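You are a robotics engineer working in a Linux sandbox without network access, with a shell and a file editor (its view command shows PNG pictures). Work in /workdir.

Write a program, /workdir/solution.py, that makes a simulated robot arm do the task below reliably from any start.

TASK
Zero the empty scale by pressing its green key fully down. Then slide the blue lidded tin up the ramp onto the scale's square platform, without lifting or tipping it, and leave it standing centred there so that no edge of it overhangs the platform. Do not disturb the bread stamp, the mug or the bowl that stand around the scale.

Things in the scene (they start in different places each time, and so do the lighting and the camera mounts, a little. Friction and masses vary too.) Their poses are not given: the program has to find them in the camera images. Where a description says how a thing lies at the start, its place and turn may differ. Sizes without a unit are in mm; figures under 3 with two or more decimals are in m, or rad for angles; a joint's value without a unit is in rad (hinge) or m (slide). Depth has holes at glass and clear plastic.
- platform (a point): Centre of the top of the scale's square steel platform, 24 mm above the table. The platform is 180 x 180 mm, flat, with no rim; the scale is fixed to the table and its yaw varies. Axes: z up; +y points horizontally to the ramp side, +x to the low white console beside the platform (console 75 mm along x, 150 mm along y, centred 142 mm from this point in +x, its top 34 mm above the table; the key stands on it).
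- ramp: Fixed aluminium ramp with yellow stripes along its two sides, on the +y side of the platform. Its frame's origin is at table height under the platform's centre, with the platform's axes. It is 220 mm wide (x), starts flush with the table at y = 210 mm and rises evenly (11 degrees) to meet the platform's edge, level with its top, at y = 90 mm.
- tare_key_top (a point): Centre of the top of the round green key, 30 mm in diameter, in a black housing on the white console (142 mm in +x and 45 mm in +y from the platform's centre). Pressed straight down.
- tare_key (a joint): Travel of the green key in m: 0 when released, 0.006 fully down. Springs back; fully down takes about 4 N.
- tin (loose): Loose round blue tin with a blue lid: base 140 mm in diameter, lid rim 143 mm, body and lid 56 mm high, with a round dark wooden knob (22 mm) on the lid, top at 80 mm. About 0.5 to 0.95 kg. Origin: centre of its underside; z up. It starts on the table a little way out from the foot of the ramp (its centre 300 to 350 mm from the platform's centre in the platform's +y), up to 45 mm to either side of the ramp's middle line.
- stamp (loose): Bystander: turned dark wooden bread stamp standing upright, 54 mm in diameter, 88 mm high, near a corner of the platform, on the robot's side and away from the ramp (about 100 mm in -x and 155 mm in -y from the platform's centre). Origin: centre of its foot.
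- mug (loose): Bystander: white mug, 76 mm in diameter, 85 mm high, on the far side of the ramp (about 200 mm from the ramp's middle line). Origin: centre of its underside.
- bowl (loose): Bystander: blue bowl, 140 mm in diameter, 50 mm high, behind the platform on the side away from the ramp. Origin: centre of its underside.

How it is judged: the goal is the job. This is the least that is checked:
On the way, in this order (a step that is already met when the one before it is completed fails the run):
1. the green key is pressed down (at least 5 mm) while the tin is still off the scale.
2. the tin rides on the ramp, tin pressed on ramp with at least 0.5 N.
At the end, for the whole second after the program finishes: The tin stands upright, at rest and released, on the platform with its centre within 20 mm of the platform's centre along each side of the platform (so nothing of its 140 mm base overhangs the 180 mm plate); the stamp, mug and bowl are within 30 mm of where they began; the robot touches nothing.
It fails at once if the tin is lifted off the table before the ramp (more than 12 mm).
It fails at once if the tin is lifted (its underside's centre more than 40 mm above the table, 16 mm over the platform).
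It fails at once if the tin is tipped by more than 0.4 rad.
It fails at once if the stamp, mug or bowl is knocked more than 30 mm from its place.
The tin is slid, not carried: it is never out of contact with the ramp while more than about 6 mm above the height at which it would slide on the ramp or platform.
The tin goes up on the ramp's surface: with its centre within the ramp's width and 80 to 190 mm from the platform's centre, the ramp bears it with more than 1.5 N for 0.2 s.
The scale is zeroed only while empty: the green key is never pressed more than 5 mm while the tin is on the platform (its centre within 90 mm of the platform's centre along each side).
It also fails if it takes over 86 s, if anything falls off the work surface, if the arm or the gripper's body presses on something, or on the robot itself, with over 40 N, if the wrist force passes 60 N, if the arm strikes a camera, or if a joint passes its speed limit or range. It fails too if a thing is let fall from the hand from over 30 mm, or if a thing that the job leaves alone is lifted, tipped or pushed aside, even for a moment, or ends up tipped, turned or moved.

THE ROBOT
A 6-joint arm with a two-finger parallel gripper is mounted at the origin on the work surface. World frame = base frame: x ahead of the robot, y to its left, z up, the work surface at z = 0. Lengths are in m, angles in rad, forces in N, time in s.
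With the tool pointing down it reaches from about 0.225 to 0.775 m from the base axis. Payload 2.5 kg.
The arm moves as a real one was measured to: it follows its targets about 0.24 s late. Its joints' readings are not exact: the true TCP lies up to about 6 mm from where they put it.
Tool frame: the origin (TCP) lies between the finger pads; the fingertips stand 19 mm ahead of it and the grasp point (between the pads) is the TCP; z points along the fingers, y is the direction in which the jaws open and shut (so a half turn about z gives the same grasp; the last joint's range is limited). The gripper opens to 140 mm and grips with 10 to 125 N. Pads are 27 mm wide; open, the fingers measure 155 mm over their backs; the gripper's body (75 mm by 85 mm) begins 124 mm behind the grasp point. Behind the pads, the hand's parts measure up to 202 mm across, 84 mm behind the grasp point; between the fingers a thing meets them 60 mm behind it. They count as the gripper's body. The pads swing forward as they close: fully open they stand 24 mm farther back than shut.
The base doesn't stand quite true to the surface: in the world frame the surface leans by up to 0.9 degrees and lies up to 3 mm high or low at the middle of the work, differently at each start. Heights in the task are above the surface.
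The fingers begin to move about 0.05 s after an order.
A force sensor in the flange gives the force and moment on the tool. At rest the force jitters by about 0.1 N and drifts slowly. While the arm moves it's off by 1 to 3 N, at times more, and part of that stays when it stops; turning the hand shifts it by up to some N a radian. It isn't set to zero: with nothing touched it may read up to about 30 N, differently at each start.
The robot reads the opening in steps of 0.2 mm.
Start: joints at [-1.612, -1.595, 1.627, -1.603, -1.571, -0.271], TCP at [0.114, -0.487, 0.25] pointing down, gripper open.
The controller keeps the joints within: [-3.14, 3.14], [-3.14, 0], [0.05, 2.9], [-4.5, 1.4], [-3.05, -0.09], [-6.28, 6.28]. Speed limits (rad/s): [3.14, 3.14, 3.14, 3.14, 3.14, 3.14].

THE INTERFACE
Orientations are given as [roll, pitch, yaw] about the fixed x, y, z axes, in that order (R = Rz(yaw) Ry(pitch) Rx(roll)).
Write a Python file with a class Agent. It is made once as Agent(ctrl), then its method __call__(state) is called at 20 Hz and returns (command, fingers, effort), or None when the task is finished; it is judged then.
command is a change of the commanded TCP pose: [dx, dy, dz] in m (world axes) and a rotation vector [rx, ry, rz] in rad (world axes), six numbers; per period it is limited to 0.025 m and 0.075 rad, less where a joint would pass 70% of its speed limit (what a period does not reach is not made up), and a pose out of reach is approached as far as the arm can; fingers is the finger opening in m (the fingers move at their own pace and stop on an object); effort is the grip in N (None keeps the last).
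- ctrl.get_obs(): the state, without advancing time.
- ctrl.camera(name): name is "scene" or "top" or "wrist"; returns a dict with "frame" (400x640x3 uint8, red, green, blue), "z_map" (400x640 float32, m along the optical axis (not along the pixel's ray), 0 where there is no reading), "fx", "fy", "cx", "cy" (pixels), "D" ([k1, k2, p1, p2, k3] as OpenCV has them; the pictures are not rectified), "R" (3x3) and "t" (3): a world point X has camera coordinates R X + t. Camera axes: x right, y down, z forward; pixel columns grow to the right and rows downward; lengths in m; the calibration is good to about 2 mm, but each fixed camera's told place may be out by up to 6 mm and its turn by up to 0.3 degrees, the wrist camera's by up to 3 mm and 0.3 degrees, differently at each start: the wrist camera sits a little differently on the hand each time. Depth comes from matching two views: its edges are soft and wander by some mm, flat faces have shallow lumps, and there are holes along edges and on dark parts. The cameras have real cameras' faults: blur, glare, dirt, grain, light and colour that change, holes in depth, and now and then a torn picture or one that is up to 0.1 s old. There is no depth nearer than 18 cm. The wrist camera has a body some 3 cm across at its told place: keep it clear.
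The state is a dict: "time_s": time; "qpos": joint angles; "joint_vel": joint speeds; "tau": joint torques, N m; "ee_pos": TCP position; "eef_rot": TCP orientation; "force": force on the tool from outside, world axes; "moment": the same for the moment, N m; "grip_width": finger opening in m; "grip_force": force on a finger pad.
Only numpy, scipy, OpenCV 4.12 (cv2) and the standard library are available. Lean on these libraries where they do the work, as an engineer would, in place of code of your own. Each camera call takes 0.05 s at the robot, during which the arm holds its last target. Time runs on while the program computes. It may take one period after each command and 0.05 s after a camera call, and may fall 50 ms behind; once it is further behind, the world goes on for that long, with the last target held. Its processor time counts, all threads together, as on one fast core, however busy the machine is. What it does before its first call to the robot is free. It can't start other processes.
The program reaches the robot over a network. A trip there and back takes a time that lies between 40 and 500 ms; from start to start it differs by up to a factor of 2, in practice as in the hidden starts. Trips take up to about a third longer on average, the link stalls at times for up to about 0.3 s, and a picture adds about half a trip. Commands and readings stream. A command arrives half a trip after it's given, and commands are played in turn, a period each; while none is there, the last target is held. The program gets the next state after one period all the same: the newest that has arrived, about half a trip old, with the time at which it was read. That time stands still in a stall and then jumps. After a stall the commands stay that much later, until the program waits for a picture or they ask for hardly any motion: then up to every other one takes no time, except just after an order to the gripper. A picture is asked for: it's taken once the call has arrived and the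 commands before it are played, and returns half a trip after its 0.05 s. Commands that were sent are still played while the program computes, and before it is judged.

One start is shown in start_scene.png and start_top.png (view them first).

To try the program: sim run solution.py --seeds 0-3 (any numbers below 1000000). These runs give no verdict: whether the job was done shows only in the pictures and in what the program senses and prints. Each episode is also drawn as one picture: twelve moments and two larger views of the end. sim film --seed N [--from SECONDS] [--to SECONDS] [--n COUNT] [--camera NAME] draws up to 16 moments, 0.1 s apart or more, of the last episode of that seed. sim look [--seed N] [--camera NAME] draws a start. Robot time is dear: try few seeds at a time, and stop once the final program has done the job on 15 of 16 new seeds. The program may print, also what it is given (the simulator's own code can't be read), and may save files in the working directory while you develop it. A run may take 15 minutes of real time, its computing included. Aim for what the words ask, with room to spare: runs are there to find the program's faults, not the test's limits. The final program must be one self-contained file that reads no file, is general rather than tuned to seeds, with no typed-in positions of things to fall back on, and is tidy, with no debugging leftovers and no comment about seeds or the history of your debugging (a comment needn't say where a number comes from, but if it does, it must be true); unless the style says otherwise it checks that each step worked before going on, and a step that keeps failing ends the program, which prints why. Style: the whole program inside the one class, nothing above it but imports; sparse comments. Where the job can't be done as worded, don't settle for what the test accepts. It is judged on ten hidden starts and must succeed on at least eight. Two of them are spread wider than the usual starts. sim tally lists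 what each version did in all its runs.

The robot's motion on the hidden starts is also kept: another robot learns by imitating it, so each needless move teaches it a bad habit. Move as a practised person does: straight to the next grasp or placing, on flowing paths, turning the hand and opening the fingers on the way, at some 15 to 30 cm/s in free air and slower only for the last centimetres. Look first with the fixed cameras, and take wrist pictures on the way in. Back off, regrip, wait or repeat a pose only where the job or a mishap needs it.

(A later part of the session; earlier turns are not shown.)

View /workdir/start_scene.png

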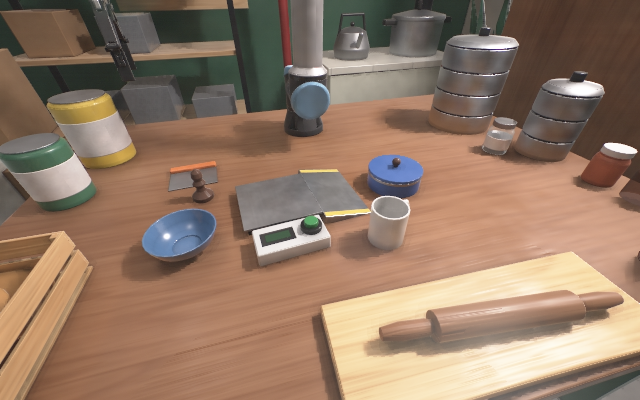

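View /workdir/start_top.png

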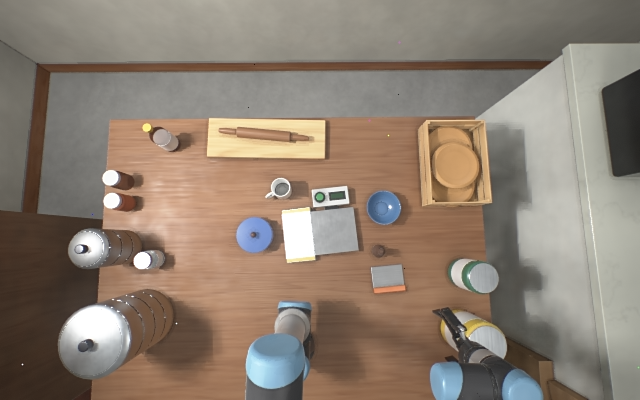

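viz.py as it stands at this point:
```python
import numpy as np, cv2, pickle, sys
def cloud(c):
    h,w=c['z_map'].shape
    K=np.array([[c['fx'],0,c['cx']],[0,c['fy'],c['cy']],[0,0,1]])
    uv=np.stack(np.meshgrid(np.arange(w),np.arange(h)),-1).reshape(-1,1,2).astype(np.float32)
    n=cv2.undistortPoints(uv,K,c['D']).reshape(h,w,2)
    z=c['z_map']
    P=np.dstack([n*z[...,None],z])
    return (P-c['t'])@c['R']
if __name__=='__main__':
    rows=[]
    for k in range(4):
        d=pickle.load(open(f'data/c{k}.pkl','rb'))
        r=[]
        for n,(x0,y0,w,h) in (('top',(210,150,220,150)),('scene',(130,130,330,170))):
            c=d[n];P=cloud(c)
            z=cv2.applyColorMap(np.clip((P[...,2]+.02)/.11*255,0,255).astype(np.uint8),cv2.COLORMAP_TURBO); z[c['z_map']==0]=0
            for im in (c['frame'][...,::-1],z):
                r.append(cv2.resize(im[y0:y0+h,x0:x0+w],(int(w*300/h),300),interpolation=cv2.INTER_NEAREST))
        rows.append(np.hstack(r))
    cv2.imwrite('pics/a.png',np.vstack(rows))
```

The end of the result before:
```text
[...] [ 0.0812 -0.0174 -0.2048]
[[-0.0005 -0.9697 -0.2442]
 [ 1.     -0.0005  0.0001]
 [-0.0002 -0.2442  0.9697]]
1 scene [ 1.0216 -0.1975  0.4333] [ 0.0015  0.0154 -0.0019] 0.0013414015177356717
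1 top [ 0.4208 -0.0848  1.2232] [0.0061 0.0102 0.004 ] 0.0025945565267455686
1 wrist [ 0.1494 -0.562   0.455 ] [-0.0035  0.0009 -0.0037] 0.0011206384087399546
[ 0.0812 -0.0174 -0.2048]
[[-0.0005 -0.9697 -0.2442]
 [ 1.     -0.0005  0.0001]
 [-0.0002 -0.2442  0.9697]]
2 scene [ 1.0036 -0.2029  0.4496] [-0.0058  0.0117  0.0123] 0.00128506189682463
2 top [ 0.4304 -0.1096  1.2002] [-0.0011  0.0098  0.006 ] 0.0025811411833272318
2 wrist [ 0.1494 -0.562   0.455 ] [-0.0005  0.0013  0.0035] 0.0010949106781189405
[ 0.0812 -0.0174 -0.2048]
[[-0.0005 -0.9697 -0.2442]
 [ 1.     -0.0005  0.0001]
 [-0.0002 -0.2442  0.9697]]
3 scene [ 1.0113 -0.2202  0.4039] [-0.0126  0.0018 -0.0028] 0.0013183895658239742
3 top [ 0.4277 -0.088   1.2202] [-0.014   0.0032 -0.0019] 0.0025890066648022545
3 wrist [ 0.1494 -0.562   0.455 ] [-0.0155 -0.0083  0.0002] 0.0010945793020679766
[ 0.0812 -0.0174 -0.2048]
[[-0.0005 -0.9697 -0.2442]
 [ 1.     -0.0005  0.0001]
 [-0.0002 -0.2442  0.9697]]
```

```bash
cd /workdir; cat > perc.py <<'E'
import numpy as np, cv2, pickle, time
from scipy.optimize import least_squares
from scipy.special import expit
from viz import cloud
np.set_printoptions(precision=4,suppress=True)
def level(c):
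    P=cloud(c)[c['z_map']>0]
    r=np.hypot(P[:,0],P[:,1])
    P=P[(r>.15)&(r<.9)&(P[:,0]>.1)&(np.abs(P[:,2])<.15)]
    Q=P[::max(1,len(P)//4000)];Q=Q[np.abs(Q[:,2])<.03]
    A=np.c_[Q[:,:2],np.ones(len(Q))]; p=np.array([0,0,np.median(Q[:,2])])
    for t in (.012,.008,.006,.005,.004,.004):
        i=np.abs(A@p-Q[:,2])<t; p=np.linalg.lstsq(A[i],Q[i,2],rcond=None)[0]
    P[:,2]-=P[:,:2]@p[:2]+p[2]
    return P,p
def rot(a): return np.array([[np.cos(a),-np.sin(a)],[np.sin(a),np.cos(a)]])
def model(x,y,s):
    box=lambda u,h:expit((h-np.abs(u))/s)
    plate=.024*box(x,.09)*expit((y+.09)/s)
    ramp=np.clip((.21-y)*.2,0,.024)*box(x,.11)
    w=expit((y-.09)/s)
    return plate*(1-w)+ramp*w+.034*box(x-.142,.0375)*box(y,.075)+.017*box(np.hypot(x-.142,y-.045),.02)
def near(x,y,m=.018):
    return ((np.abs(x)<.11+m)&(y>-.09-m)&(y<.21))|((np.abs(x-.142)<.0375+m)&(np.abs(y)<.075+m))
def coarse(P,cell=.01):
    lo=P[:,:2].min(0); ij=((P[:,:2]-lo)/cell).astype(int); sh=ij.max(0)+1
    k=np.ravel_multi_index(ij.T,sh); n=np.bincount(k,minlength=sh.prod())
    H=(np.bincount(k,np.clip(P[:,2],0,.05),sh.prod())/np.maximum(n,1)).reshape(sh).astype(np.float32)
    g=np.stack(np.mgrid[-24:25,-24:25],-1)*cell; best=(9e9,)
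    for a in np.arange(-np.pi,np.pi,np.pi/24):
        x,y=np.moveaxis(g@rot(a),-1,0)
        S=cv2.matchTemplate(H,model(x,y,.003).astype(np.float32),cv2.TM_SQDIFF,mask=near(x,y).astype(np.float32))/near(x,y).sum()
        v,_,(j,i),_=cv2.minMaxLoc(S)
        if v<best[0]: best=(v,np.r_[lo+(np.array([i,j])+24.5)*cell,a])
    return best[1],np.sqrt(best[0])
def refine(P,q,softs):
    for s in softs:
        L=(P[:,:2]-q[:2])@rot(q[2]); Q=P[near(*L.T)&(P[:,2]<.07)]; Q=Q[::max(1,len(Q)//4000)]
        f=lambda q: model(*((Q[:,:2]-q[:2])@rot(q[2])).T,s)-Q[:,2]
        r=least_squares(f,q,loss='soft_l1',f_scale=.004,x_scale=[1,1,8],xtol=1e-4,max_nfev=12); q=r.x
    return q,np.mean(np.abs(r.fun)<.006),len(Q)
if __name__=='__main__':
  for k in range(4):
    d=pickle.load(open(f'data/c{k}.pkl','rb'))
    t=time.process_time()
    Ps={n:level(d[n])[0] for n in('top','scene')}
    t1=time.process_time()
    q,e=coarse(np.vstack(list(Ps.values())))
    t2=time.process_time()
    print(k,q,e,t1-t,t2-t1)
    for n,P in Ps.items():
        t=time.process_time()
        r=refine(P,q,(.005,.002));t=time.process_time()-t
        L=(P[:,:2]-r[0][:2])@rot(r[0][2])
        kk=np.hypot(*(L-[.142,.045]).T)<.01
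        tin=(np.abs(L[:,0])<.15)&(L[:,1]>.22)&(L[:,1]<.46)&(np.abs(P[:,2]-.056)<.01)
        mug=(L[:,0]>.14)&(L[:,0]<.3)&(L[:,1]>.08)&(L[:,1]<.35)&(P[:,2]>.07)
        print('  ',n,r,t,'key',np.median(P[kk,2]),'tin',L[tin].mean(0),'mug',L[mug].mean(0))
E
python perc.py
```

```text
0 [ 0.485  -0.1751 -0.    ] 0.0038923798641697527 0.20052818299999986 0.3443744240000002
   top (array([ 0.4896, -0.1818,  0.0278]), np.float64(0.8549895058195001), 5241) 0.07011860499999978 key 0.05553317485749575 tin [-0.0335  0.3215] mug [0.1963 0.2118]
   scene (array([ 0.4885, -0.1761,  0.0281]), np.float64(0.8760724499523356), 5245) 0.07534794899999975 key 0.05612307549959835 tin [-0.0228  0.3152] mug [0.1975 0.1965]
1 [ 0.485  -0.0527  0.1309] 0.004288938871527215 0.22289617800000006 0.30991852100000017
   top (array([ 0.4955, -0.0499,  0.0963]), np.float64(0.8599418040737148), 5155) 0.07823476499999993 key 0.056927561892040617 tin [-0.0373  0.3018] mug [0.1992 0.1553]
   scene (array([ 0.4866, -0.0467,  0.0948]), np.float64(0.8524416135881104), 4710) 0.08557522700000009 key 0.05701216137212986 tin [-0.024   0.2913] mug [0.2012 0.1481]
2 [ 0.465  -0.048   0.1309] 0.004010420396040686 0.08736000599999993 0.3722050160000001
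   top (array([ 0.4643, -0.0447,  0.1253]), np.float64(0.8795071570936764), 5519) 0.07033174199999959 key 0.05383158619357169 tin [-0.0219  0.3296] mug [0.1958 0.1668]
   scene (array([ 0.4586, -0.0465,  0.1076]), np.float64(0.8607651245551602), 4496) 0.07738463100000015 key 0.055445810179433126 tin [-0.0136  0.3179] mug [0.1954 0.1581]
3 [ 0.535  -0.1055  0.1309] 0.004546857423810281 0.14199305100000004 0.39310677000000016
   top (array([ 0.5303, -0.1048,  0.1373]), np.float64(0.8536490683229814), 5152) 0.06014764999999933 key 0.055706608532661406 tin [-0.0183  0.3202] mug [0.203  0.2245]
   scene (array([ 0.5339, -0.1131,  0.1315]), np.float64(0.8628115170578272), 4133) 0.06898588800000027 key 0.05512350265723946 tin [-0.006   0.3104] mug [0.1981 0.2124]
```

```bash
cd /workdir; mkdir -p log; (sed -n '/^import numpy/,/^from scipy.special/p' perc.py; sed -n '/^def cloud/,/^if __name/p' viz.py | head -n -1; sed -n '/^def level/,/^if __name/p' perc.py | head -n -1; cat <<'E'
class Agent:
    def __init__(s,c): s.c=c; s.g=s.run(); s.log=[]; s.w=0.14; s.pics={}
    def __call__(s,st):
        s.st=st
        r=next(s.g,None)
        s.log.append((st,s.cmd.copy()))
        if r is None:
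            pickle.dump((s.log,s.pics),open('/workdir/log/e%d.pkl'%int(s.log[0][0]['force'][0]*100),'wb'))
        return r
    def to(s,p):
        d=p-s.cmd; s.cmd=p.copy(); return (np.r_[d,0,0,0],s.w,40)
    def bez(s,pts,T):
        pts=np.array([s.cmd]+pts)
        for t in np.linspace(0,1,int(T*20)+1)[1:]:
            u=t*t*(3-2*t); q=pts
            while len(q)>1: q=q[:-1]*(1-u)+q[1:]*u
            yield s.to(q[0])
    def run(s):
        s.cmd=s.st['ee_pos'].copy()
        P,p=level(s.c.camera('top')); q,_=coarse(P); q=refine(P,q,(.005,.002))[0]
        print(q,p)
        k=q[:2]+rot(q[2])@[.142,.045]; z=p@[*k,1]+.056+.019
        s.w=0
        yield from s.bez([np.r_[k,.27],np.r_[k,z+.06]],4)
        s.pics['a']=s.c.camera('wrist')
        for _ in range(12): yield s.to(s.cmd)
        s.pics['b']=s.c.camera('wrist')
        for n in 'ab':
            P,p=level(s.pics[n]); r=refine(P,q,(.004,.002)); print(r,p)
        q=r[0];k=q[:2]+rot(q[2])@[.142,.045]; z=p@[*k,1]+.056+.019
        print('z',z)
        yield from s.bez([np.r_[k,z+.03],np.r_[k,z+.012]],.8)
        for _ in range(10): yield s.to(s.cmd)
        f0=s.st['force'][2]
        while s.st['force'][2]-f0<7 and s.cmd[2]>z-.02: yield s.to(s.cmd-[0,0,.0002])
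        for _ in range(14): yield s.to(s.cmd)
        s.pics['c']=s.c.camera('scene');s.pics['d']=s.c.camera('wrist')
        yield from s.bez([np.r_[k,z+.05]],1)
        for _ in range(10): yield s.to(s.cmd)
        s.pics['e']=s.c.camera('scene')
E
) > exp.py; sim run exp.py --seeds 0-1; ls log pics; python -c "import matplotlib"
```

```text
seed 0: ran (16.23 s, 0.43 s of it while the program computed)
  peaks (forces smoothed over 0.04 s; joint_speed as a share of its limit): {'wrist_N': 24.12, 'joint_speed': 0.26}
  printed:
    [ 0.46374434 -0.04501977  0.1199957 ] [0.00010649 0.00964959 0.00606928]
    (array([ 0.46191671, -0.04620216,  0.13650476]), np.float64(0.9468895992131793), 4067) [0.01101662 0.00415986 0.00075278]
    (array([ 0.46163527, -0.04608389,  0.13515582]), np.float64(0.9403669724770642), 4142) [0.01111035 0.00410324 0.00074041]
    z 0.08243763169728388
seed 1: ran (16.3 s, 0.39 s of it while the program computed)
  peaks (forces smoothed over 0.04 s; joint_speed as a share of its limit): {'wrist_N': 21.95, 'joint_speed': 0.25}
  printed:
    [ 0.52997413 -0.10530989  0.14008697] [-0.01347167  0.00423103  0.00464414]
    (array([ 0.53972921, -0.11264652,  0.15479169]), np.float64(0.9527344716654293), 4041) [-0.00414907 -0.00623958  0.00583615]
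    (array([ 0.53939411, -0.11255112,  0.15263626]), np.float64(0.9516365412799218), 4094) [-0.00417428 -0.00611096  0.00584625]
    z 0.07832143158150724
seed 0 drawn, picture: /workdir/pics/film_6_0.png
seed 1 drawn, picture: /workdir/pics/film_6_1.png
2 run
log:
e294.pkl
e48.pkl

pics:
a.png
film_6_0.png
film_6_1.png
look_1.png
Traceback (most recent call last):
  File "<string>", line 1, in <module>
    import matplotlib
ModuleNotFoundError: No module named 'matplotlib'
```

```bash
cd /workdir; cat > a1.py <<'E'
import pickle,numpy as np,cv2,glob
from perc import *
rows=[]
for f in sorted(glob.glob('log/e*.pkl')):
    log,pics=pickle.load(open(f,'rb'))
    print(f)
    for i,(st,c) in enumerate(log):
        if (i<125 and i%6==0) or (i>=125 and i%2==0): print(i,'%.2f'%st['time_s'],c*1000//.1/10,(st['ee_pos']-c)*1000//.01/100,st['force'].round(1),round(st['grip_width'],3))
    c=pics['a'];P=cloud(c)
    z=cv2.applyColorMap(np.clip((P[...,2]+.02)/.11*255,0,255).astype(np.uint8),cv2.COLORMAP_TURBO); z[c['z_map']==0]=0
    rows.append(np.hstack([c['frame'][...,::-1],z,pics['d']['frame'][...,::-1]]))
rows.append(np.hstack([cv2.resize(pics[n]['frame'][170:270,220:380,::-1],(640,400),interpolation=cv2.INTER_CUBIC) for n in 'ce']+[cv2.resize(pics['b']['frame'][180:280,240:400,::-1],(640,400),interpolation=cv2.INTER_CUBIC)]))
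cv2.imwrite('pics/a.png',np.vstack(rows))
E
python a1.py
```

View /workdir/pics/a.png

```text
log/e294.pkl
0 0.00 [ 114.3 -486.4  250.2] [-0.46 -0.47 -0.02] [ 2.9  4.8 -8. ] 0.14
6 0.72 [ 134.6 -465.4  250.9] [-20.62 -21.39  -0.79] [ 2.7  4.8 -8.5] 0.118
12 1.06 [ 180.  -418.3  252.2] [-52.5  -54.64  -1.57] [ 1.7  4.6 -8.4] 0.032
18 1.36 [ 242.3 -353.7  252.8] [-77.17 -81.23  -0.85] [ 1.7  6.  -9.1] 0.0
24 1.66 [ 312.9 -280.4  251.3] [-90.45 -96.43   1.46] [ 2.2  5.1 -8.1] 0.0
30 1.96 [ 384.  -206.7  246.8] [ -93.34 -100.55    5.19] [ 3.   3.8 -8.5] 0.0
36 2.26 [ 449.1 -139.1  238.5] [-87.74 -94.98  10.05] [ 2.6  5.3 -7.7] 0.0
42 2.54 [503.7 -82.6 226.2] [-79.12 -85.61  15.93] [ 1.   4.8 -8.4] 0.0
48 2.85 [545.1 -39.6 210.7] [-60.82 -65.7   20.61] [ 2.7  3.7 -7.8] 0.0
54 3.16 [573.2 -10.5 193. ] [-41.83 -44.97  23.47] [ 2.3  5.  -9. ] 0.0
60 3.46 [589.4   6.4 174.9] [-25.66 -27.42  24.39] [ 2.2  6.1 -7.3] 0.0
66 3.76 [596.9  14.1 158.7] [-12.91 -13.73  22.5 ] [ 2.8  4.8 -7.7] 0.0
72 4.05 [599.1  16.4 146.7] [-4.92 -5.22 17.96] [ 2.5  5.3 -8.6] 0.0
78 4.35 [599.3  16.6 141.4] [-1.08 -1.14  9.72] [ 2.   4.1 -9.3] 0.0
84 4.88 [599.3  16.6 141.2] [-0.04 -0.03  0.35] [ 2.3  4.7 -8.3] 0.0
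90 5.17 [599.3  16.6 141.2] [-0.01 -0.01  0.02] [ 1.9  4.7 -8.2] 0.0
96 5.80 [598.   17.  128.4] [ 1.25 -0.41 12.77] [ 2.   5.  -8.5] 0.0
102 6.11 [596.4  17.5 103.3] [ 2.14 -0.68 28.83] [ 2.5  5.3 -7.7] 0.0
108 6.41 [596.2  17.6  94.4] [ 0.68 -0.22 15.75] [ 2.4  4.7 -8.2] 0.0
114 6.71 [596.2  17.6  94.4] [ 0.03 -0.02  2.26] [ 2.9  5.8 -8.5] 0.0
120 7.01 [596.2  17.6  93.8] [ 0.   -0.01  0.8 ] [ 2.1  5.2 -8.1] 0.0
126 7.30 [596.2  17.6  92.6] [-0.01 -0.01  1.46] [ 2.6  5.3 -8.4] 0.0
128 7.41 [596.2  17.6  92.2] [-0.01  0.    1.49] [ 2.3  4.9 -8.1] 0.0
130 7.51 [596.2  17.6  91.8] [-0.01 -0.01  1.52] [ 2.8  5.5 -8.5] 0.0
132 7.60 [596.2  17.6  91.4] [0.   0.   1.57] [ 3.2  5.3 -8.3] 0.0
134 7.71 [596.2  17.6  91. ] [-0.01 -0.01  1.54] [ 3.1  5.6 -8.4] 0.0
136 7.81 [596.2  17.6  90.6] [-0.01 -0.01  1.54] [ 3.5  5.5 -8.7] 0.0
138 7.91 [596.2  17.6  90.2] [-0.01 -0.01  1.54] [ 3.4  5.5 -8.2] 0.0
140 8.01 [596.2  17.6  89.8] [-0.01 -0.01  1.54] [ 3.   5.2 -7.9] 0.0
142 8.10 [596.2  17.6  89.4] [-0.01 -0.01  1.57] [ 3.7  6.  -7.8] 0.0
144 8.20 [596.2  17.6  89. ] [-0.01 -0.01  1.57] [ 3.2  5.2 -7.9] 0.0
146 8.29 [596.2  17.6  88.6] [ 0.   -0.01  1.61] [ 2.7  5.2 -7.7] 0.0
148 8.41 [596.2  17.6  88.2] [-0.01 -0.01  1.54] [ 2.2  4.8 -7.4] 0.0
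150 8.49 [596.2  17.6  87.8] [ 0.   -0.01  1.61] [ 2.9  4.9 -7.7] 0.0
152 8.60 [596.2  17.6  87.4] [-0.01 -0.01  1.59] [ 2.7  4.9 -7.8] 0.0
154 8.71 [596.2  17.6  87. ] [-0.01 -0.01  1.57] [ 2.6  4.7 -7.7] 0.0
156 8.80 [596.2  17.6  86.6] [-0.01 -0.01  1.61] [ 2.9  5.  -7.9] 0.0
158 8.89 [596.2  17.6  86.2] [-0.01 -0.01  1.64] [ 2.4  5.3 -7.8] 0.0
160 9.00 [596.2  17.6  85.8] [-0.01 -0.01  1.61] [ 2.2  4.7 -7.7] 0.0
162 9.11 [596.2  17.6  85.4] [-0.01 -0.01  1.57] [ 1.8  4.3 -8. ] 0.0
164 9.21 [596.2  17.6  85. ] [-0.01 -0.01  1.58] [ 1.9  4.3 -7.8] 0.0
166 9.30 [596.2  17.6  84.6] [0.   0.   1.61] [ 2.4  4.6 -7.4] 0.0
168 9.41 [596.2  17.6  84.2] [ 0.   -0.01  1.58] [ 2.3  5.1 -7.7] 0.0
170 9.45 [596.2  17.6  83.8] [-0.01 -0.01  1.81] [ 2.4  4.9 -8. ] 0.0
172 9.59 [596.2  17.6  83.4] [-0.01 -0.01  1.64] [ 2.6  4.7 -7.9] 0.0
174 9.71 [596.2  17.6  83. ] [-0.01 -0.01  1.59] [ 2.4  4.3 -8.3] 0.0
176 9.81 [596.2  17.6  82.6] [-0.01 -0.01  1.6 ] [ 2.5  3.9 -7.7] 0.0
178 9.91 [596.2  17.6  82.2] [-0.01  0.    1.6 ] [ 2.4  4.1 -7.3] 0.0
180 10.00 [596.2  17.6  81.8] [-0.01 -0.01  1.64] [ 2.5  3.9 -7.5] 0.0
182 10.11 [596.2  17.6  81.4] [-0.01 -0.01  1.61] [ 2.   5.  -7.1] 0.0
184 10.20 [596.2  17.6  81. ] [-0.01 -0.01  1.64] [ 2.6  4.6 -7.7] 0.0
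186 10.30 [596.2  17.6  80.6] [-0.01 -0.01  1.64] [ 3.   4.3 -7.4] 0.0
188 10.40 [596.2  17.6  80.2] [-0.01 -0.01  1.65] [ 2.6  5.  -7.6] 0.0
190 10.50 [596.2  17.6  79.8] [0.02 0.   1.71] [ 2.4  5.5 -6.4] -0.0
192 10.60 [596.2  17.6  79.4] [0.02 0.   1.73] [ 2.7  5.3 -5.9] -0.0
194 10.71 [596.2  17.6  79. ] [0.03 0.   1.71] [ 2.2  5.  -6.1] -0.0
196 10.81 [596.2  17.6  78.6] [0.03 0.01 1.72] [ 1.9  5.1 -5.5] -0.0
198 10.90 [596.2  17.6  78.2] [0.04 0.01 1.77] [ 2.1  5.6 -5.4] -0.0
200 11.00 [596.2  17.6  77.8] [0.05 0.01 1.78] [ 2.4  5.6 -6.4] -0.0
202 11.10 [596.2  17.6  77.4] [0.04 0.02 1.79] [ 1.7  4.8 -6. ] -0.0
204 11.20 [596.2  17.6  77. ] [0.05 0.02 1.8 ] [ 1.5  5.4 -6.2] -0.0
206 11.30 [596.2  17.6  76.6] [0.06 0.02 1.82] [ 0.9  5.1 -5.8] -0.0
208 11.40 [596.2  17.6  76.2] [0.06 0.02 1.83] [ 0.8  5.2 -5.4] -0.0
210 11.51 [596.2  17.6  75.8] [0.06 0.02 1.81] [ 1.2  5.5 -6. ] -0.0
212 11.61 [596.2  17.6  75.4] [0.07 0.02 1.83] [ 0.9  5.6 -5.2] -0.0
214 11.71 [596.2  17.6  75. ] [0.07 0.03 1.84] [ 1.5  5.6 -4.7] -0.0
216 11.79 [596.2  17.6  74.6] [0.07 0.03 1.91] [ 1.9  5.5 -5.4] -0.0
218 11.90 [596.2  17.6  74.2] [0.07 0.03 1.89] [ 2.2  5.3 -4.9] -0.0
220 12.00 [596.2  17.6  73.8] [0.08 0.04 1.91] [ 1.9  5.4 -4.5] -0.0
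222 12.10 [596.2  17.6  73.8] [0.14 0.04 1.74] [-0.7  5.5  1.1] 0.0
224 12.21 [596.2  17.6  73.8] [0.18 0.05 1.61] [-3.2  6.1  6.5] 0.0
226 12.31 [596.2  17.6  73.8] [0.22 0.04 1.51] [-5.   6.6 10.3] 0.0
228 12.39 [596.2  17.6  73.8] [0.24 0.04 1.47] [-5.5  6.7 12.1] 0.0
230 12.51 [596.2  17.6  73.8] [0.25 0.04 1.44] [-6.1  7.1 13. ] 0.0
232 12.61 [596.2  17.6  73.8] [0.26 0.04 1.43] [-6.4  6.7 13.6] 0.0
234 12.70 [596.2  17.6  73.8] [0.25 0.05 1.42] [-6.3  7.1 13.6] 0.0
236 13.23 [596.2  17.6  75.4] [ 0.25  0.05 -0.23] [-6.4  7.  13.8] 0.0
238 13.32 [596.2  17.6  79.9] [ 0.25  0.05 -4.68] [-6.2  6.5 13.8] 0.0
240 13.43 [596.2  17.6  86.4] [  0.23   0.05 -11.15] [-5.6  6.9 10.9] 0.0
242 13.53 [596.2  17.6  94.4] [  0.05   0.05 -18.57] [ 1.2  6.4 -5.4] -0.0
244 13.62 [596.2  17.6 103.1] [  0.02   0.03 -25.  ] [ 1.9  4.3 -6.9] -0.0
246 13.72 [596.2  17.6 111.8] [ -0.02   0.01 -29.12] [ 2.6  5.4 -9.5] -0.0
248 13.82 [596.2  17.6 119.7] [  0.    -0.01 -30.8 ] [ 1.9  5.  -9.4] -0.0
250 13.93 [596.2  17.6 126.3] [  0.08  -0.02 -29.25] [ 1.6  4.5 -8.9] -0.0
252 14.02 [596.2  17.6 130.7] [  0.11  -0.03 -27.18] [ 2.5  5.1 -9.2] -0.0
254 14.12 [596.2  17.6 132.4] [  0.13  -0.04 -20.34] [ 2.7  5.7 -8.8] -0.0
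256 14.22 [596.2  17.6 132.4] [  0.15  -0.03 -13.17] [ 2.2  6.  -8.3] -0.0
258 14.32 [596.2  17.6 132.4] [ 0.15 -0.03 -7.39] [ 2.8  5.  -9. ] -0.0
260 14.43 [596.2  17.6 132.4] [ 0.13 -0.03 -3.63] [ 2.4  4.5 -8.8] -0.0
262 14.53 [596.2  17.6 132.4] [ 0.07 -0.02 -1.58] [ 2.8  4.8 -8.1] -0.0
264 14.62 [596.2  17.6 132.4] [ 0.03 -0.01 -0.76] [ 2.4  4.3 -9.4] -0.0
log/e48.pkl
0 0.00 [ 114.4 -486.5  250.2] [-0.52 -0.42 -0.02] [ 0.5 -5.2 -2.1] 0.14
6 0.72 [ 137.4 -467.8  250.9] [-22.92 -18.57  -0.79] [-0.2 -5.5 -3. ] 0.103
12 1.02 [ 188.9 -426.1  252.2] [-58.04 -47.24  -1.49] [-0.5 -5.6 -1.9] 0.026
18 1.32 [ 259.5 -368.9  252.6] [-84.57 -69.69  -0.68] [ 0.5 -5.1 -1.7] 0.0
24 1.62 [ 339.6 -304.   250.8] [-98.97 -82.57   1.75] [-0.4 -4.8 -2.4] 0.0
30 1.93 [ 420.2 -238.7  245.6] [-103.64  -87.06    5.75] [ 1.5 -4.5 -1.4] 0.0
36 2.23 [ 494.  -178.9  236.3] [-98.04 -82.8   11.14] [ 2.7 -3.3 -2.1] 0.0
42 2.52 [ 555.8 -128.8  222.9] [-84.34 -71.32  16.86] [ 0.2 -4.  -1.2] 0.0
48 2.82 [602.8 -90.7 205.9] [-67.66 -57.05  22.24] [-0.  -5.3 -1.3] 0.0
54 3.12 [634.6 -65.  186.6] [-46.38 -38.92  25.12] [ 0.8 -4.9 -1.6] 0.0
60 3.41 [653.1 -50.  167. ] [-30.   -25.01  27.07] [ 1.6 -4.9 -1.5] 0.0
66 3.73 [661.5 -43.2 149.4] [-14.22 -11.79  23.87] [ 1.4 -3.9 -2.7] 0.0
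72 4.01 [664.  -41.2 136.4] [-5.59 -4.63 19.44] [ 0.1 -4.1 -2.6] 0.0
78 4.33 [664.2 -41.  130.6] [-1.1  -0.91  9.88] [ 0.  -4.5 -2. ] 0.0
84 4.83 [664.2 -41.  130.5] [-0.04 -0.02  0.38] [ 0.8 -4.4 -1.1] 0.0
90 5.13 [664.2 -41.  130.5] [-0.01 -0.01  0.02] [ 1.2 -4.6 -1.1] 0.0
96 5.73 [667.8 -43.3 120.4] [-3.52  2.27 10.04] [ 0.8 -4.6 -0.7] 0.0
102 6.03 [672.4 -46.2  98.8] [-5.82  3.8  25.33] [ 1.  -5.  -1.9] 0.0
108 6.33 [672.9 -46.5  90.3] [-1.63  1.06 14.58] [ 0.2 -4.3 -2.3] 0.0
114 6.63 [672.9 -46.5  90.3] [-0.23  0.12  2.1 ] [ 1.6 -4.4 -1.7] 0.0
120 6.93 [672.9 -46.5  89.7] [-0.03  0.01  0.78] [ 1.  -4.  -1.9] 0.0
126 7.22 [672.9 -46.5  88.5] [0.   0.   1.46] [ 1.1 -4.9 -1.6] 0.0
128 7.33 [672.9 -46.5  88.1] [ 0.   -0.01  1.53] [ 0.8 -4.8 -1.4] 0.0
130 7.43 [672.9 -46.5  87.7] [-0.01 -0.01  1.52] [ 0.7 -4.7 -1.2] 0.0
132 7.53 [672.9 -46.5  87.3] [-0.01 -0.01  1.54] [ 0.1 -4.7 -1.9] 0.0
134 7.63 [672.9 -46.5  86.9] [-0.01 -0.01  1.54] [ 0.8 -4.4 -1.6] 0.0
136 7.73 [672.9 -46.5  86.5] [-0.01 -0.01  1.54] [ 1.  -4.5 -1.1] 0.0
138 7.83 [672.9 -46.5  86.1] [-0.01 -0.01  1.58] [ 1.1 -4.4 -0.8] 0.0
140 7.92 [672.9 -46.5  85.7] [-0.01 -0.01  1.58] [ 0.8 -5.2 -1.4] 0.0
142 8.03 [672.9 -46.5  85.3] [-0.01 -0.01  1.59] [ 1.2 -4.9 -1.3] 0.0
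144 8.13 [672.9 -46.5  84.9] [-0.01 -0.01  1.56] [ 1.3 -4.7 -1. ] 0.0
146 8.23 [672.9 -46.5  84.5] [ 0.   -0.01  1.57] [ 1.3 -4.2 -1.5] 0.0
148 8.33 [672.9 -46.5  84.1] [-0.01 -0.01  1.58] [ 1.2 -5.  -1.1] 0.0
150 8.43 [672.9 -46.5  83.7] [-0.01 -0.01  1.57] [ 0.8 -4.4 -1.7] 0.0
152 8.53 [672.9 -46.5  83.3] [-0.01 -0.01  1.57] [ 0.4 -4.8 -1.2] 0.0
154 8.63 [672.9 -46.5  82.9] [-0.01 -0.01  1.57] [ 0.2 -4.4 -0.9] 0.0
156 8.72 [672.9 -46.5  82.5] [-0.01 -0.01  1.6 ] [ 0.6 -4.5 -1.6] 0.0
158 8.83 [672.9 -46.5  82.1] [-0.01 -0.01  1.58] [ 0.2 -4.6 -1. ] 0.0
160 8.93 [672.9 -46.5  81.7] [-0.01 -0.01  1.58] [ 0.1 -4.7 -1.6] 0.0
162 9.02 [672.9 -46.5  81.3] [-0.01 -0.01  1.64] [ 0.5 -4.8 -1.9] 0.0
164 9.12 [672.9 -46.5  80.9] [-0.01 -0.01  1.61] [ 0.2 -4.9 -1.5] 0.0
166 9.23 [672.9 -46.5  80.5] [-0.01 -0.01  1.57] [ 0.9 -4.6 -1.2] 0.0
168 9.33 [672.9 -46.5  80.1] [-0.01 -0.01  1.57] [ 0.7 -4.3 -1.3] 0.0
170 9.43 [672.9 -46.5  79.7] [-0.01 -0.01  1.58] [ 0.8 -4.6 -1.7] 0.0
172 9.53 [672.9 -46.5  79.3] [-0.01 -0.01  1.61] [ 0.6 -4.9 -1.6] 0.0
174 9.62 [672.9 -46.5  78.9] [-0.01 -0.01  1.61] [ 0.9 -4.6 -0.9] 0.0
176 9.73 [672.9 -46.5  78.5] [-0.01 -0.01  1.58] [ 0.9 -4.3 -0.9] 0.0
178 9.82 [672.9 -46.5  78.1] [-0.01 -0.01  1.61] [ 0.3 -4.6 -1.1] 0.0
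180 9.93 [672.9 -46.5  77.7] [-0.01 -0.01  1.61] [-0.1 -4.6 -1.4] 0.0
182 10.03 [672.9 -46.5  77.3] [-0.01 -0.01  1.57] [ 0.4 -4.9 -1.7] 0.0
184 10.12 [672.9 -46.5  76.9] [-0.01 -0.01  1.61] [ 0.6 -4.8 -1. ] 0.0
186 10.23 [672.9 -46.5  76.5] [-0.01 -0.01  1.57] [ 1.  -5.2 -1.5] 0.0
188 10.33 [672.9 -46.5  76.1] [-0.01 -0.01  1.58] [ 1.  -4.9 -1.9] 0.0
190 10.43 [672.9 -46.5  75.7] [-0.01  0.    1.58] [ 1.2 -4.9 -1. ] 0.0
192 10.53 [672.9 -46.5  75.3] [ 0.01 -0.02  1.63] [ 1.  -4.4 -0.6] 0.0
194 10.62 [672.9 -46.5  74.9] [ 0.01 -0.01  1.73] [ 1.3 -4.1 -0.5] 0.0
196 10.73 [672.9 -46.5  74.5] [ 0.01 -0.01  1.68] [ 0.8 -4.8 -0.2] 0.0
198 10.83 [672.9 -46.5  74.1] [ 0.01 -0.01  1.7 ] [ 1.  -4.7 -0.3] 0.0
200 10.92 [672.9 -46.5  73.7] [ 0.02 -0.02  1.78] [ 0.9 -4.4 -0.2] 0.0
202 11.03 [672.9 -46.5  73.3] [ 0.01 -0.02  1.73] [ 0.8 -4.   0.3] 0.0
204 11.13 [672.9 -46.5  72.9] [ 0.01 -0.02  1.74] [ 0.4 -4.2  0.2] 0.0
206 11.22 [672.9 -46.5  72.5] [ 0.01 -0.02  1.78] [-0.  -5.1  0.3] 0.0
208 11.33 [672.9 -46.5  72.1] [ 0.01 -0.02  1.76] [-0.  -4.7  0.7] 0.0
210 11.43 [672.9 -46.5  71.7] [ 0.02 -0.02  1.78] [-0.4 -4.8  0.7] 0.0
212 11.53 [672.9 -46.5  71.3] [ 0.02 -0.03  1.8 ] [ 0.4 -5.3  1.2] 0.0
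214 11.62 [672.9 -46.5  70.9] [ 0.02 -0.03  1.84] [-0.1 -4.9  0.8] 0.0
216 11.72 [672.9 -46.5  70.5] [ 0.01 -0.03  1.85] [-0.4 -5.1  1.2] 0.0
218 11.82 [672.9 -46.5  70.1] [ 0.02 -0.02  1.86] [-0.7 -5.1  1.1] 0.0
220 11.93 [672.9 -46.5  69.7] [ 0.02 -0.02  1.85] [-0.5 -5.3  1.6] 0.0
222 12.03 [672.9 -46.5  69.3] [ 0.02 -0.03  1.9 ] [-0.4 -5.4  1.6] 0.0
224 12.13 [672.9 -46.5  68.9] [ 0.04 -0.04  1.97] [-2.2 -5.   5.1] 0.0
226 12.23 [672.9 -46.5  68.9] [ 0.09 -0.04  1.85] [-3.8 -4.3  8.9] 0.0
228 12.33 [672.9 -46.5  68.9] [ 0.13 -0.04  1.75] [-5.1 -4.4 12.8] 0.0
230 12.43 [672.9 -46.5  68.9] [ 0.16 -0.05  1.66] [-6.8 -4.2 15.9] 0.0
232 12.53 [672.9 -46.5  68.9] [ 0.17 -0.05  1.62] [-7.6 -3.7 17.3] 0.0
234 12.63 [672.9 -46.5  68.9] [ 0.18 -0.05  1.6 ] [-8.  -3.4 18.7] 0.0
236 12.72 [672.9 -46.5  68.9] [ 0.19 -0.05  1.59] [-8.1 -3.3 18.5] 0.0
238 12.82 [672.9 -46.5  68.9] [ 0.18 -0.05  1.59] [-8.4 -3.  18.9] 0.0
240 13.31 [672.9 -46.5  70.5] [ 0.2  -0.05 -0.07] [-8.1 -3.4 19.1] 0.0
242 13.41 [672.9 -46.5  75. ] [ 0.19 -0.05 -4.59] [-8.4 -3.5 18.8] 0.0
244 13.51 [672.9 -46.5  81.7] [  0.17  -0.05 -11.17] [-7.3 -3.3 16.9] 0.0
246 13.62 [672.9 -46.5  89.8] [  0.01  -0.01 -18.72] [-1.5 -4.9  1.3] 0.0
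248 13.72 [672.9 -46.5  98.6] [ -0.02   0.   -25.  ] [-1.  -4.3 -0.6] 0.0
250 13.82 [672.9 -46.5 107.4] [ -0.01   0.   -29.03] [ 1.8 -5.1 -3.5] 0.0
252 13.90 [672.9 -46.5 115.4] [  0.    -0.01 -31.82] [ 0.5 -4.3 -3.1] 0.0
254 14.02 [672.9 -46.5 122.1] [  0.06  -0.03 -29.57] [ 1.2 -5.  -3.1] 0.0
256 14.12 [672.9 -46.5 126.6] [  0.11  -0.04 -25.86] [ 1.2 -4.8 -2.7] 0.0
258 14.21 [672.9 -46.5 128.3] [  0.14  -0.05 -20.12] [ 1.2 -4.5 -2. ] 0.0
260 14.32 [672.9 -46.5 128.3] [  0.15  -0.04 -12.43] [ 0.3 -4.7 -2.5] 0.0
262 14.41 [672.9 -46.5 128.3] [ 0.14 -0.04 -7.29] [ 0.7 -4.  -2.1] 0.0
264 14.51 [672.9 -46.5 128.3] [ 0.12 -0.03 -3.57] [ 1.  -4.1 -2.8] 0.0
266 14.62 [672.9 -46.5 128.3] [ 0.06 -0.02 -1.55] [ 1.  -4.1 -2.9] 0.0
268 14.71 [672.9 -46.5 128.3] [ 0.03 -0.01 -0.75] [ 1.2 -4.3 -2.4] 0.0
```

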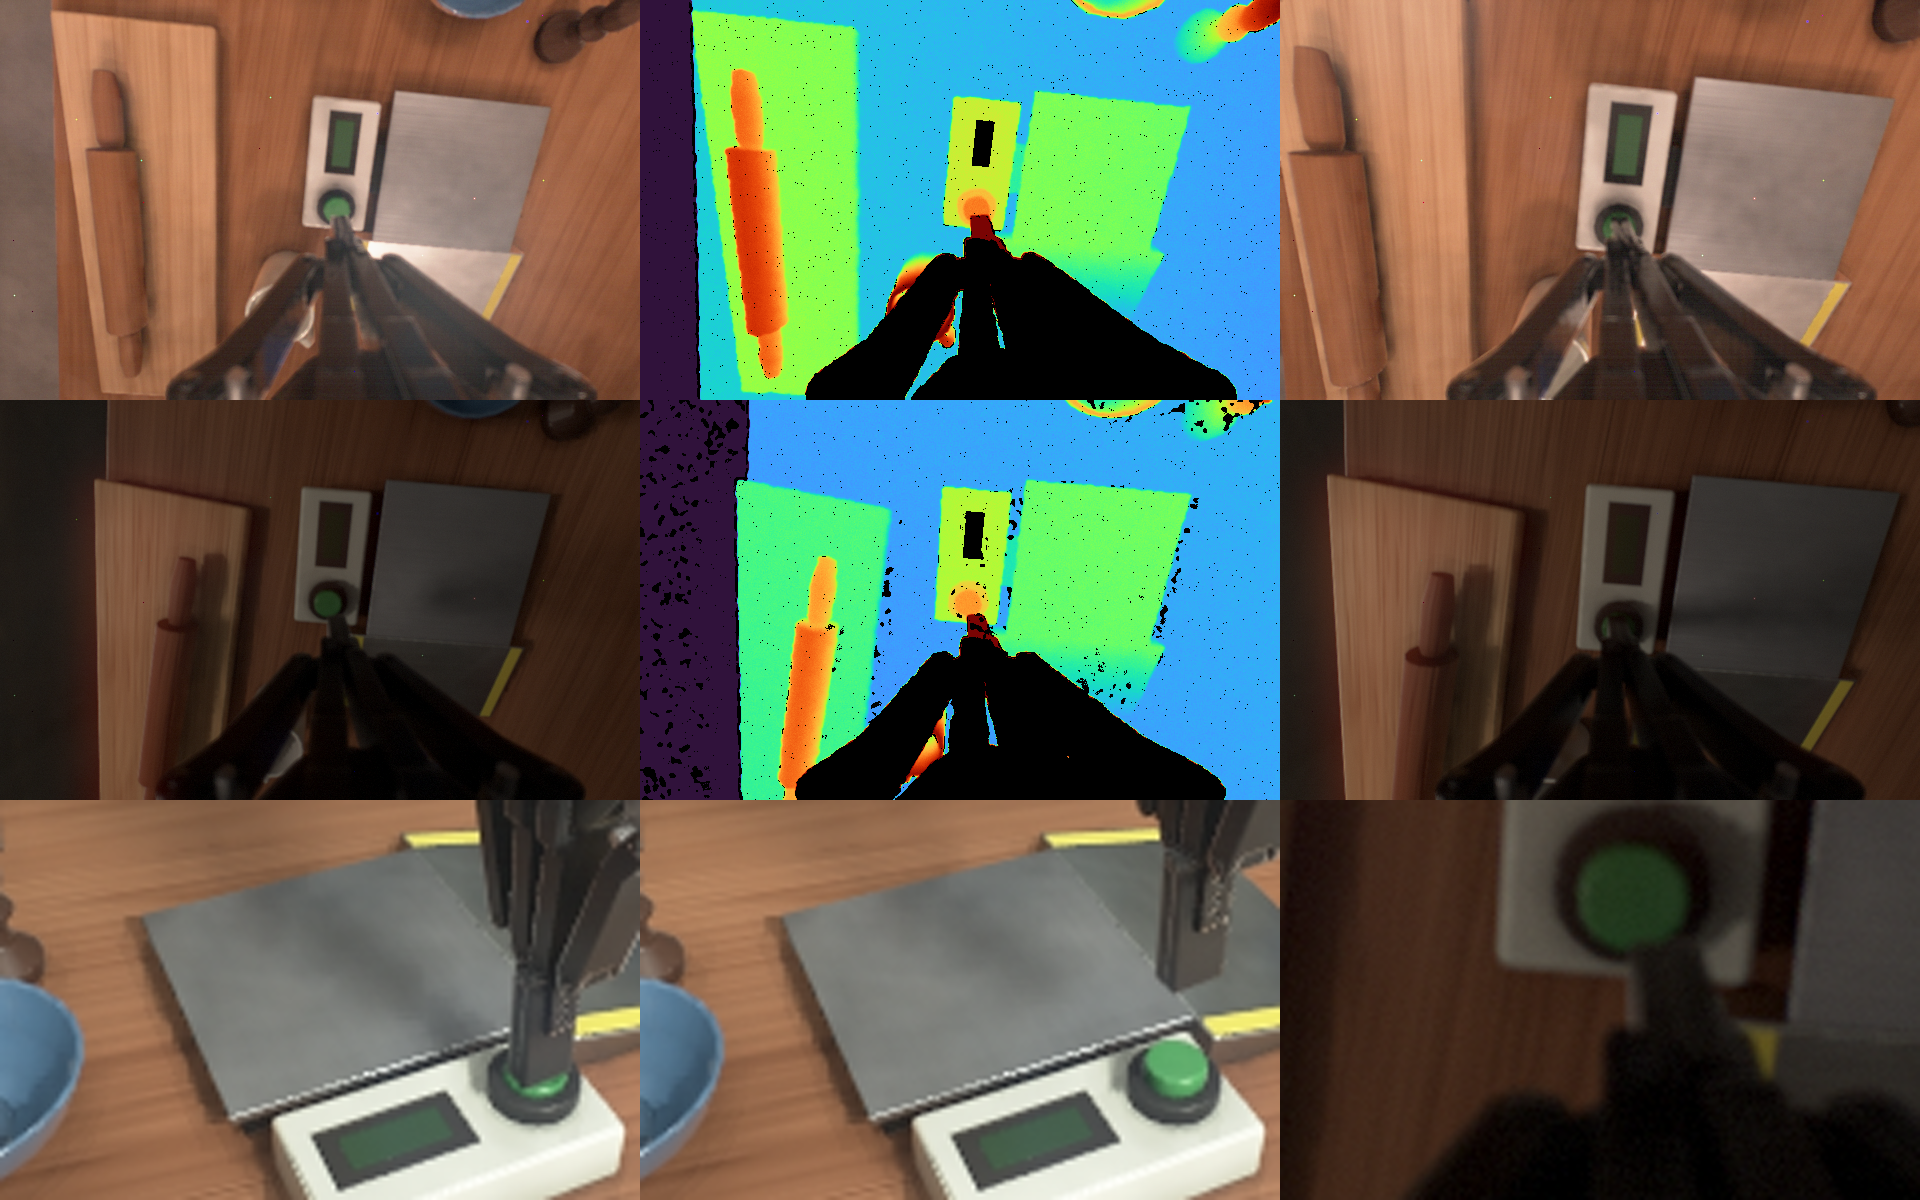

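```bash
cd /workdir; cat > a2.py <<'E'
import pickle,numpy as np,cv2,glob
from perc import *
rows=[]
def ortho(c,q,p,h):
    g=np.stack(np.meshgrid(np.arange(-130,220,.5),np.arange(-130,150,.5)),-1)/1000
    W=g@rot(q[2]).T+q[:2]; X=np.dstack([W,W@p[:2]+p[2]+h])@c['R'].T+c['t']
    im=cv2.remap(c['frame'][...,::-1].copy(),(X[...,0]/X[...,2]*c['fx']+c['cx']).astype('f4'),(X[...,1]/X[...,2]*c['fy']+c['cy']).astype('f4'),cv2.INTER_CUBIC)
    im=np.clip(im*(120/im.mean()),0,255).astype('u1')
    px=lambda x,y:(int((x+130)*2),int((y+130)*2))
    if h==.024: cv2.rectangle(im,px(-90,-90),px(90,90),(0,0,255))
    if h==.034: cv2.rectangle(im,px(104.5,-75),px(179.5,75),(0,0,255))
    if h==.056: cv2.circle(im,px(142,45),30,(0,0,255))
    return im
for f in sorted(glob.glob('log/e*.pkl')):
    log,pics=pickle.load(open(f,'rb'))
    c=pics['b'];P,p=level(c);q,_=coarse(P) if 0 else (np.array([.46,-.045,.12] if '294' in f else [.53,-.105,.14]),0)
    q=refine(P,q,(.004,.002))[0];print(q,refine(P,q,(.001,))[0])
    L=(P[:,:2]-q[:2])@rot(q[2]);r=np.hypot(*(L-[.142,.045]).T)
    print([round(np.median(P[(r>a)&(r<a+.002)&(P[:,2]<.07),2])*1000,1) for a in np.arange(0,.03,.002)],np.median(P[np.abs(L).max(1)<.07,2]))
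    rows.append(np.hstack([ortho(c,q,p,h) for h in (.024,.034,.056)]))
cv2.imwrite('pics/a.png',np.vstack(rows))
E
python a2.py
```

View /workdir/pics/a.png

```text
[ 0.4616 -0.0461  0.1356] [ 0.4622 -0.046   0.1342]
[np.float64(56.5), np.float64(56.1), np.float64(55.7), np.float64(56.1), np.float64(56.2), np.float64(55.6), np.float64(54.3), np.float64(48.3), np.float64(46.4), np.float64(45.7), np.float64(43.8), np.float64(37.1), np.float64(34.3), np.float64(34.0), np.float64(33.9)] 0.023925706354542234
[ 0.5396 -0.1126  0.1525] [ 0.5399 -0.1126  0.152 ]
[np.float64(55.9), np.float64(55.8), np.float64(56.0), np.float64(55.9), np.float64(55.9), np.float64(55.7), np.float64(54.3), np.float64(48.0), np.float64(46.2), np.float64(45.6), np.float64(44.3), np.float64(36.4), np.float64(34.3), np.float64(34.1), np.float64(34.0)] 0.023859539556620433
```

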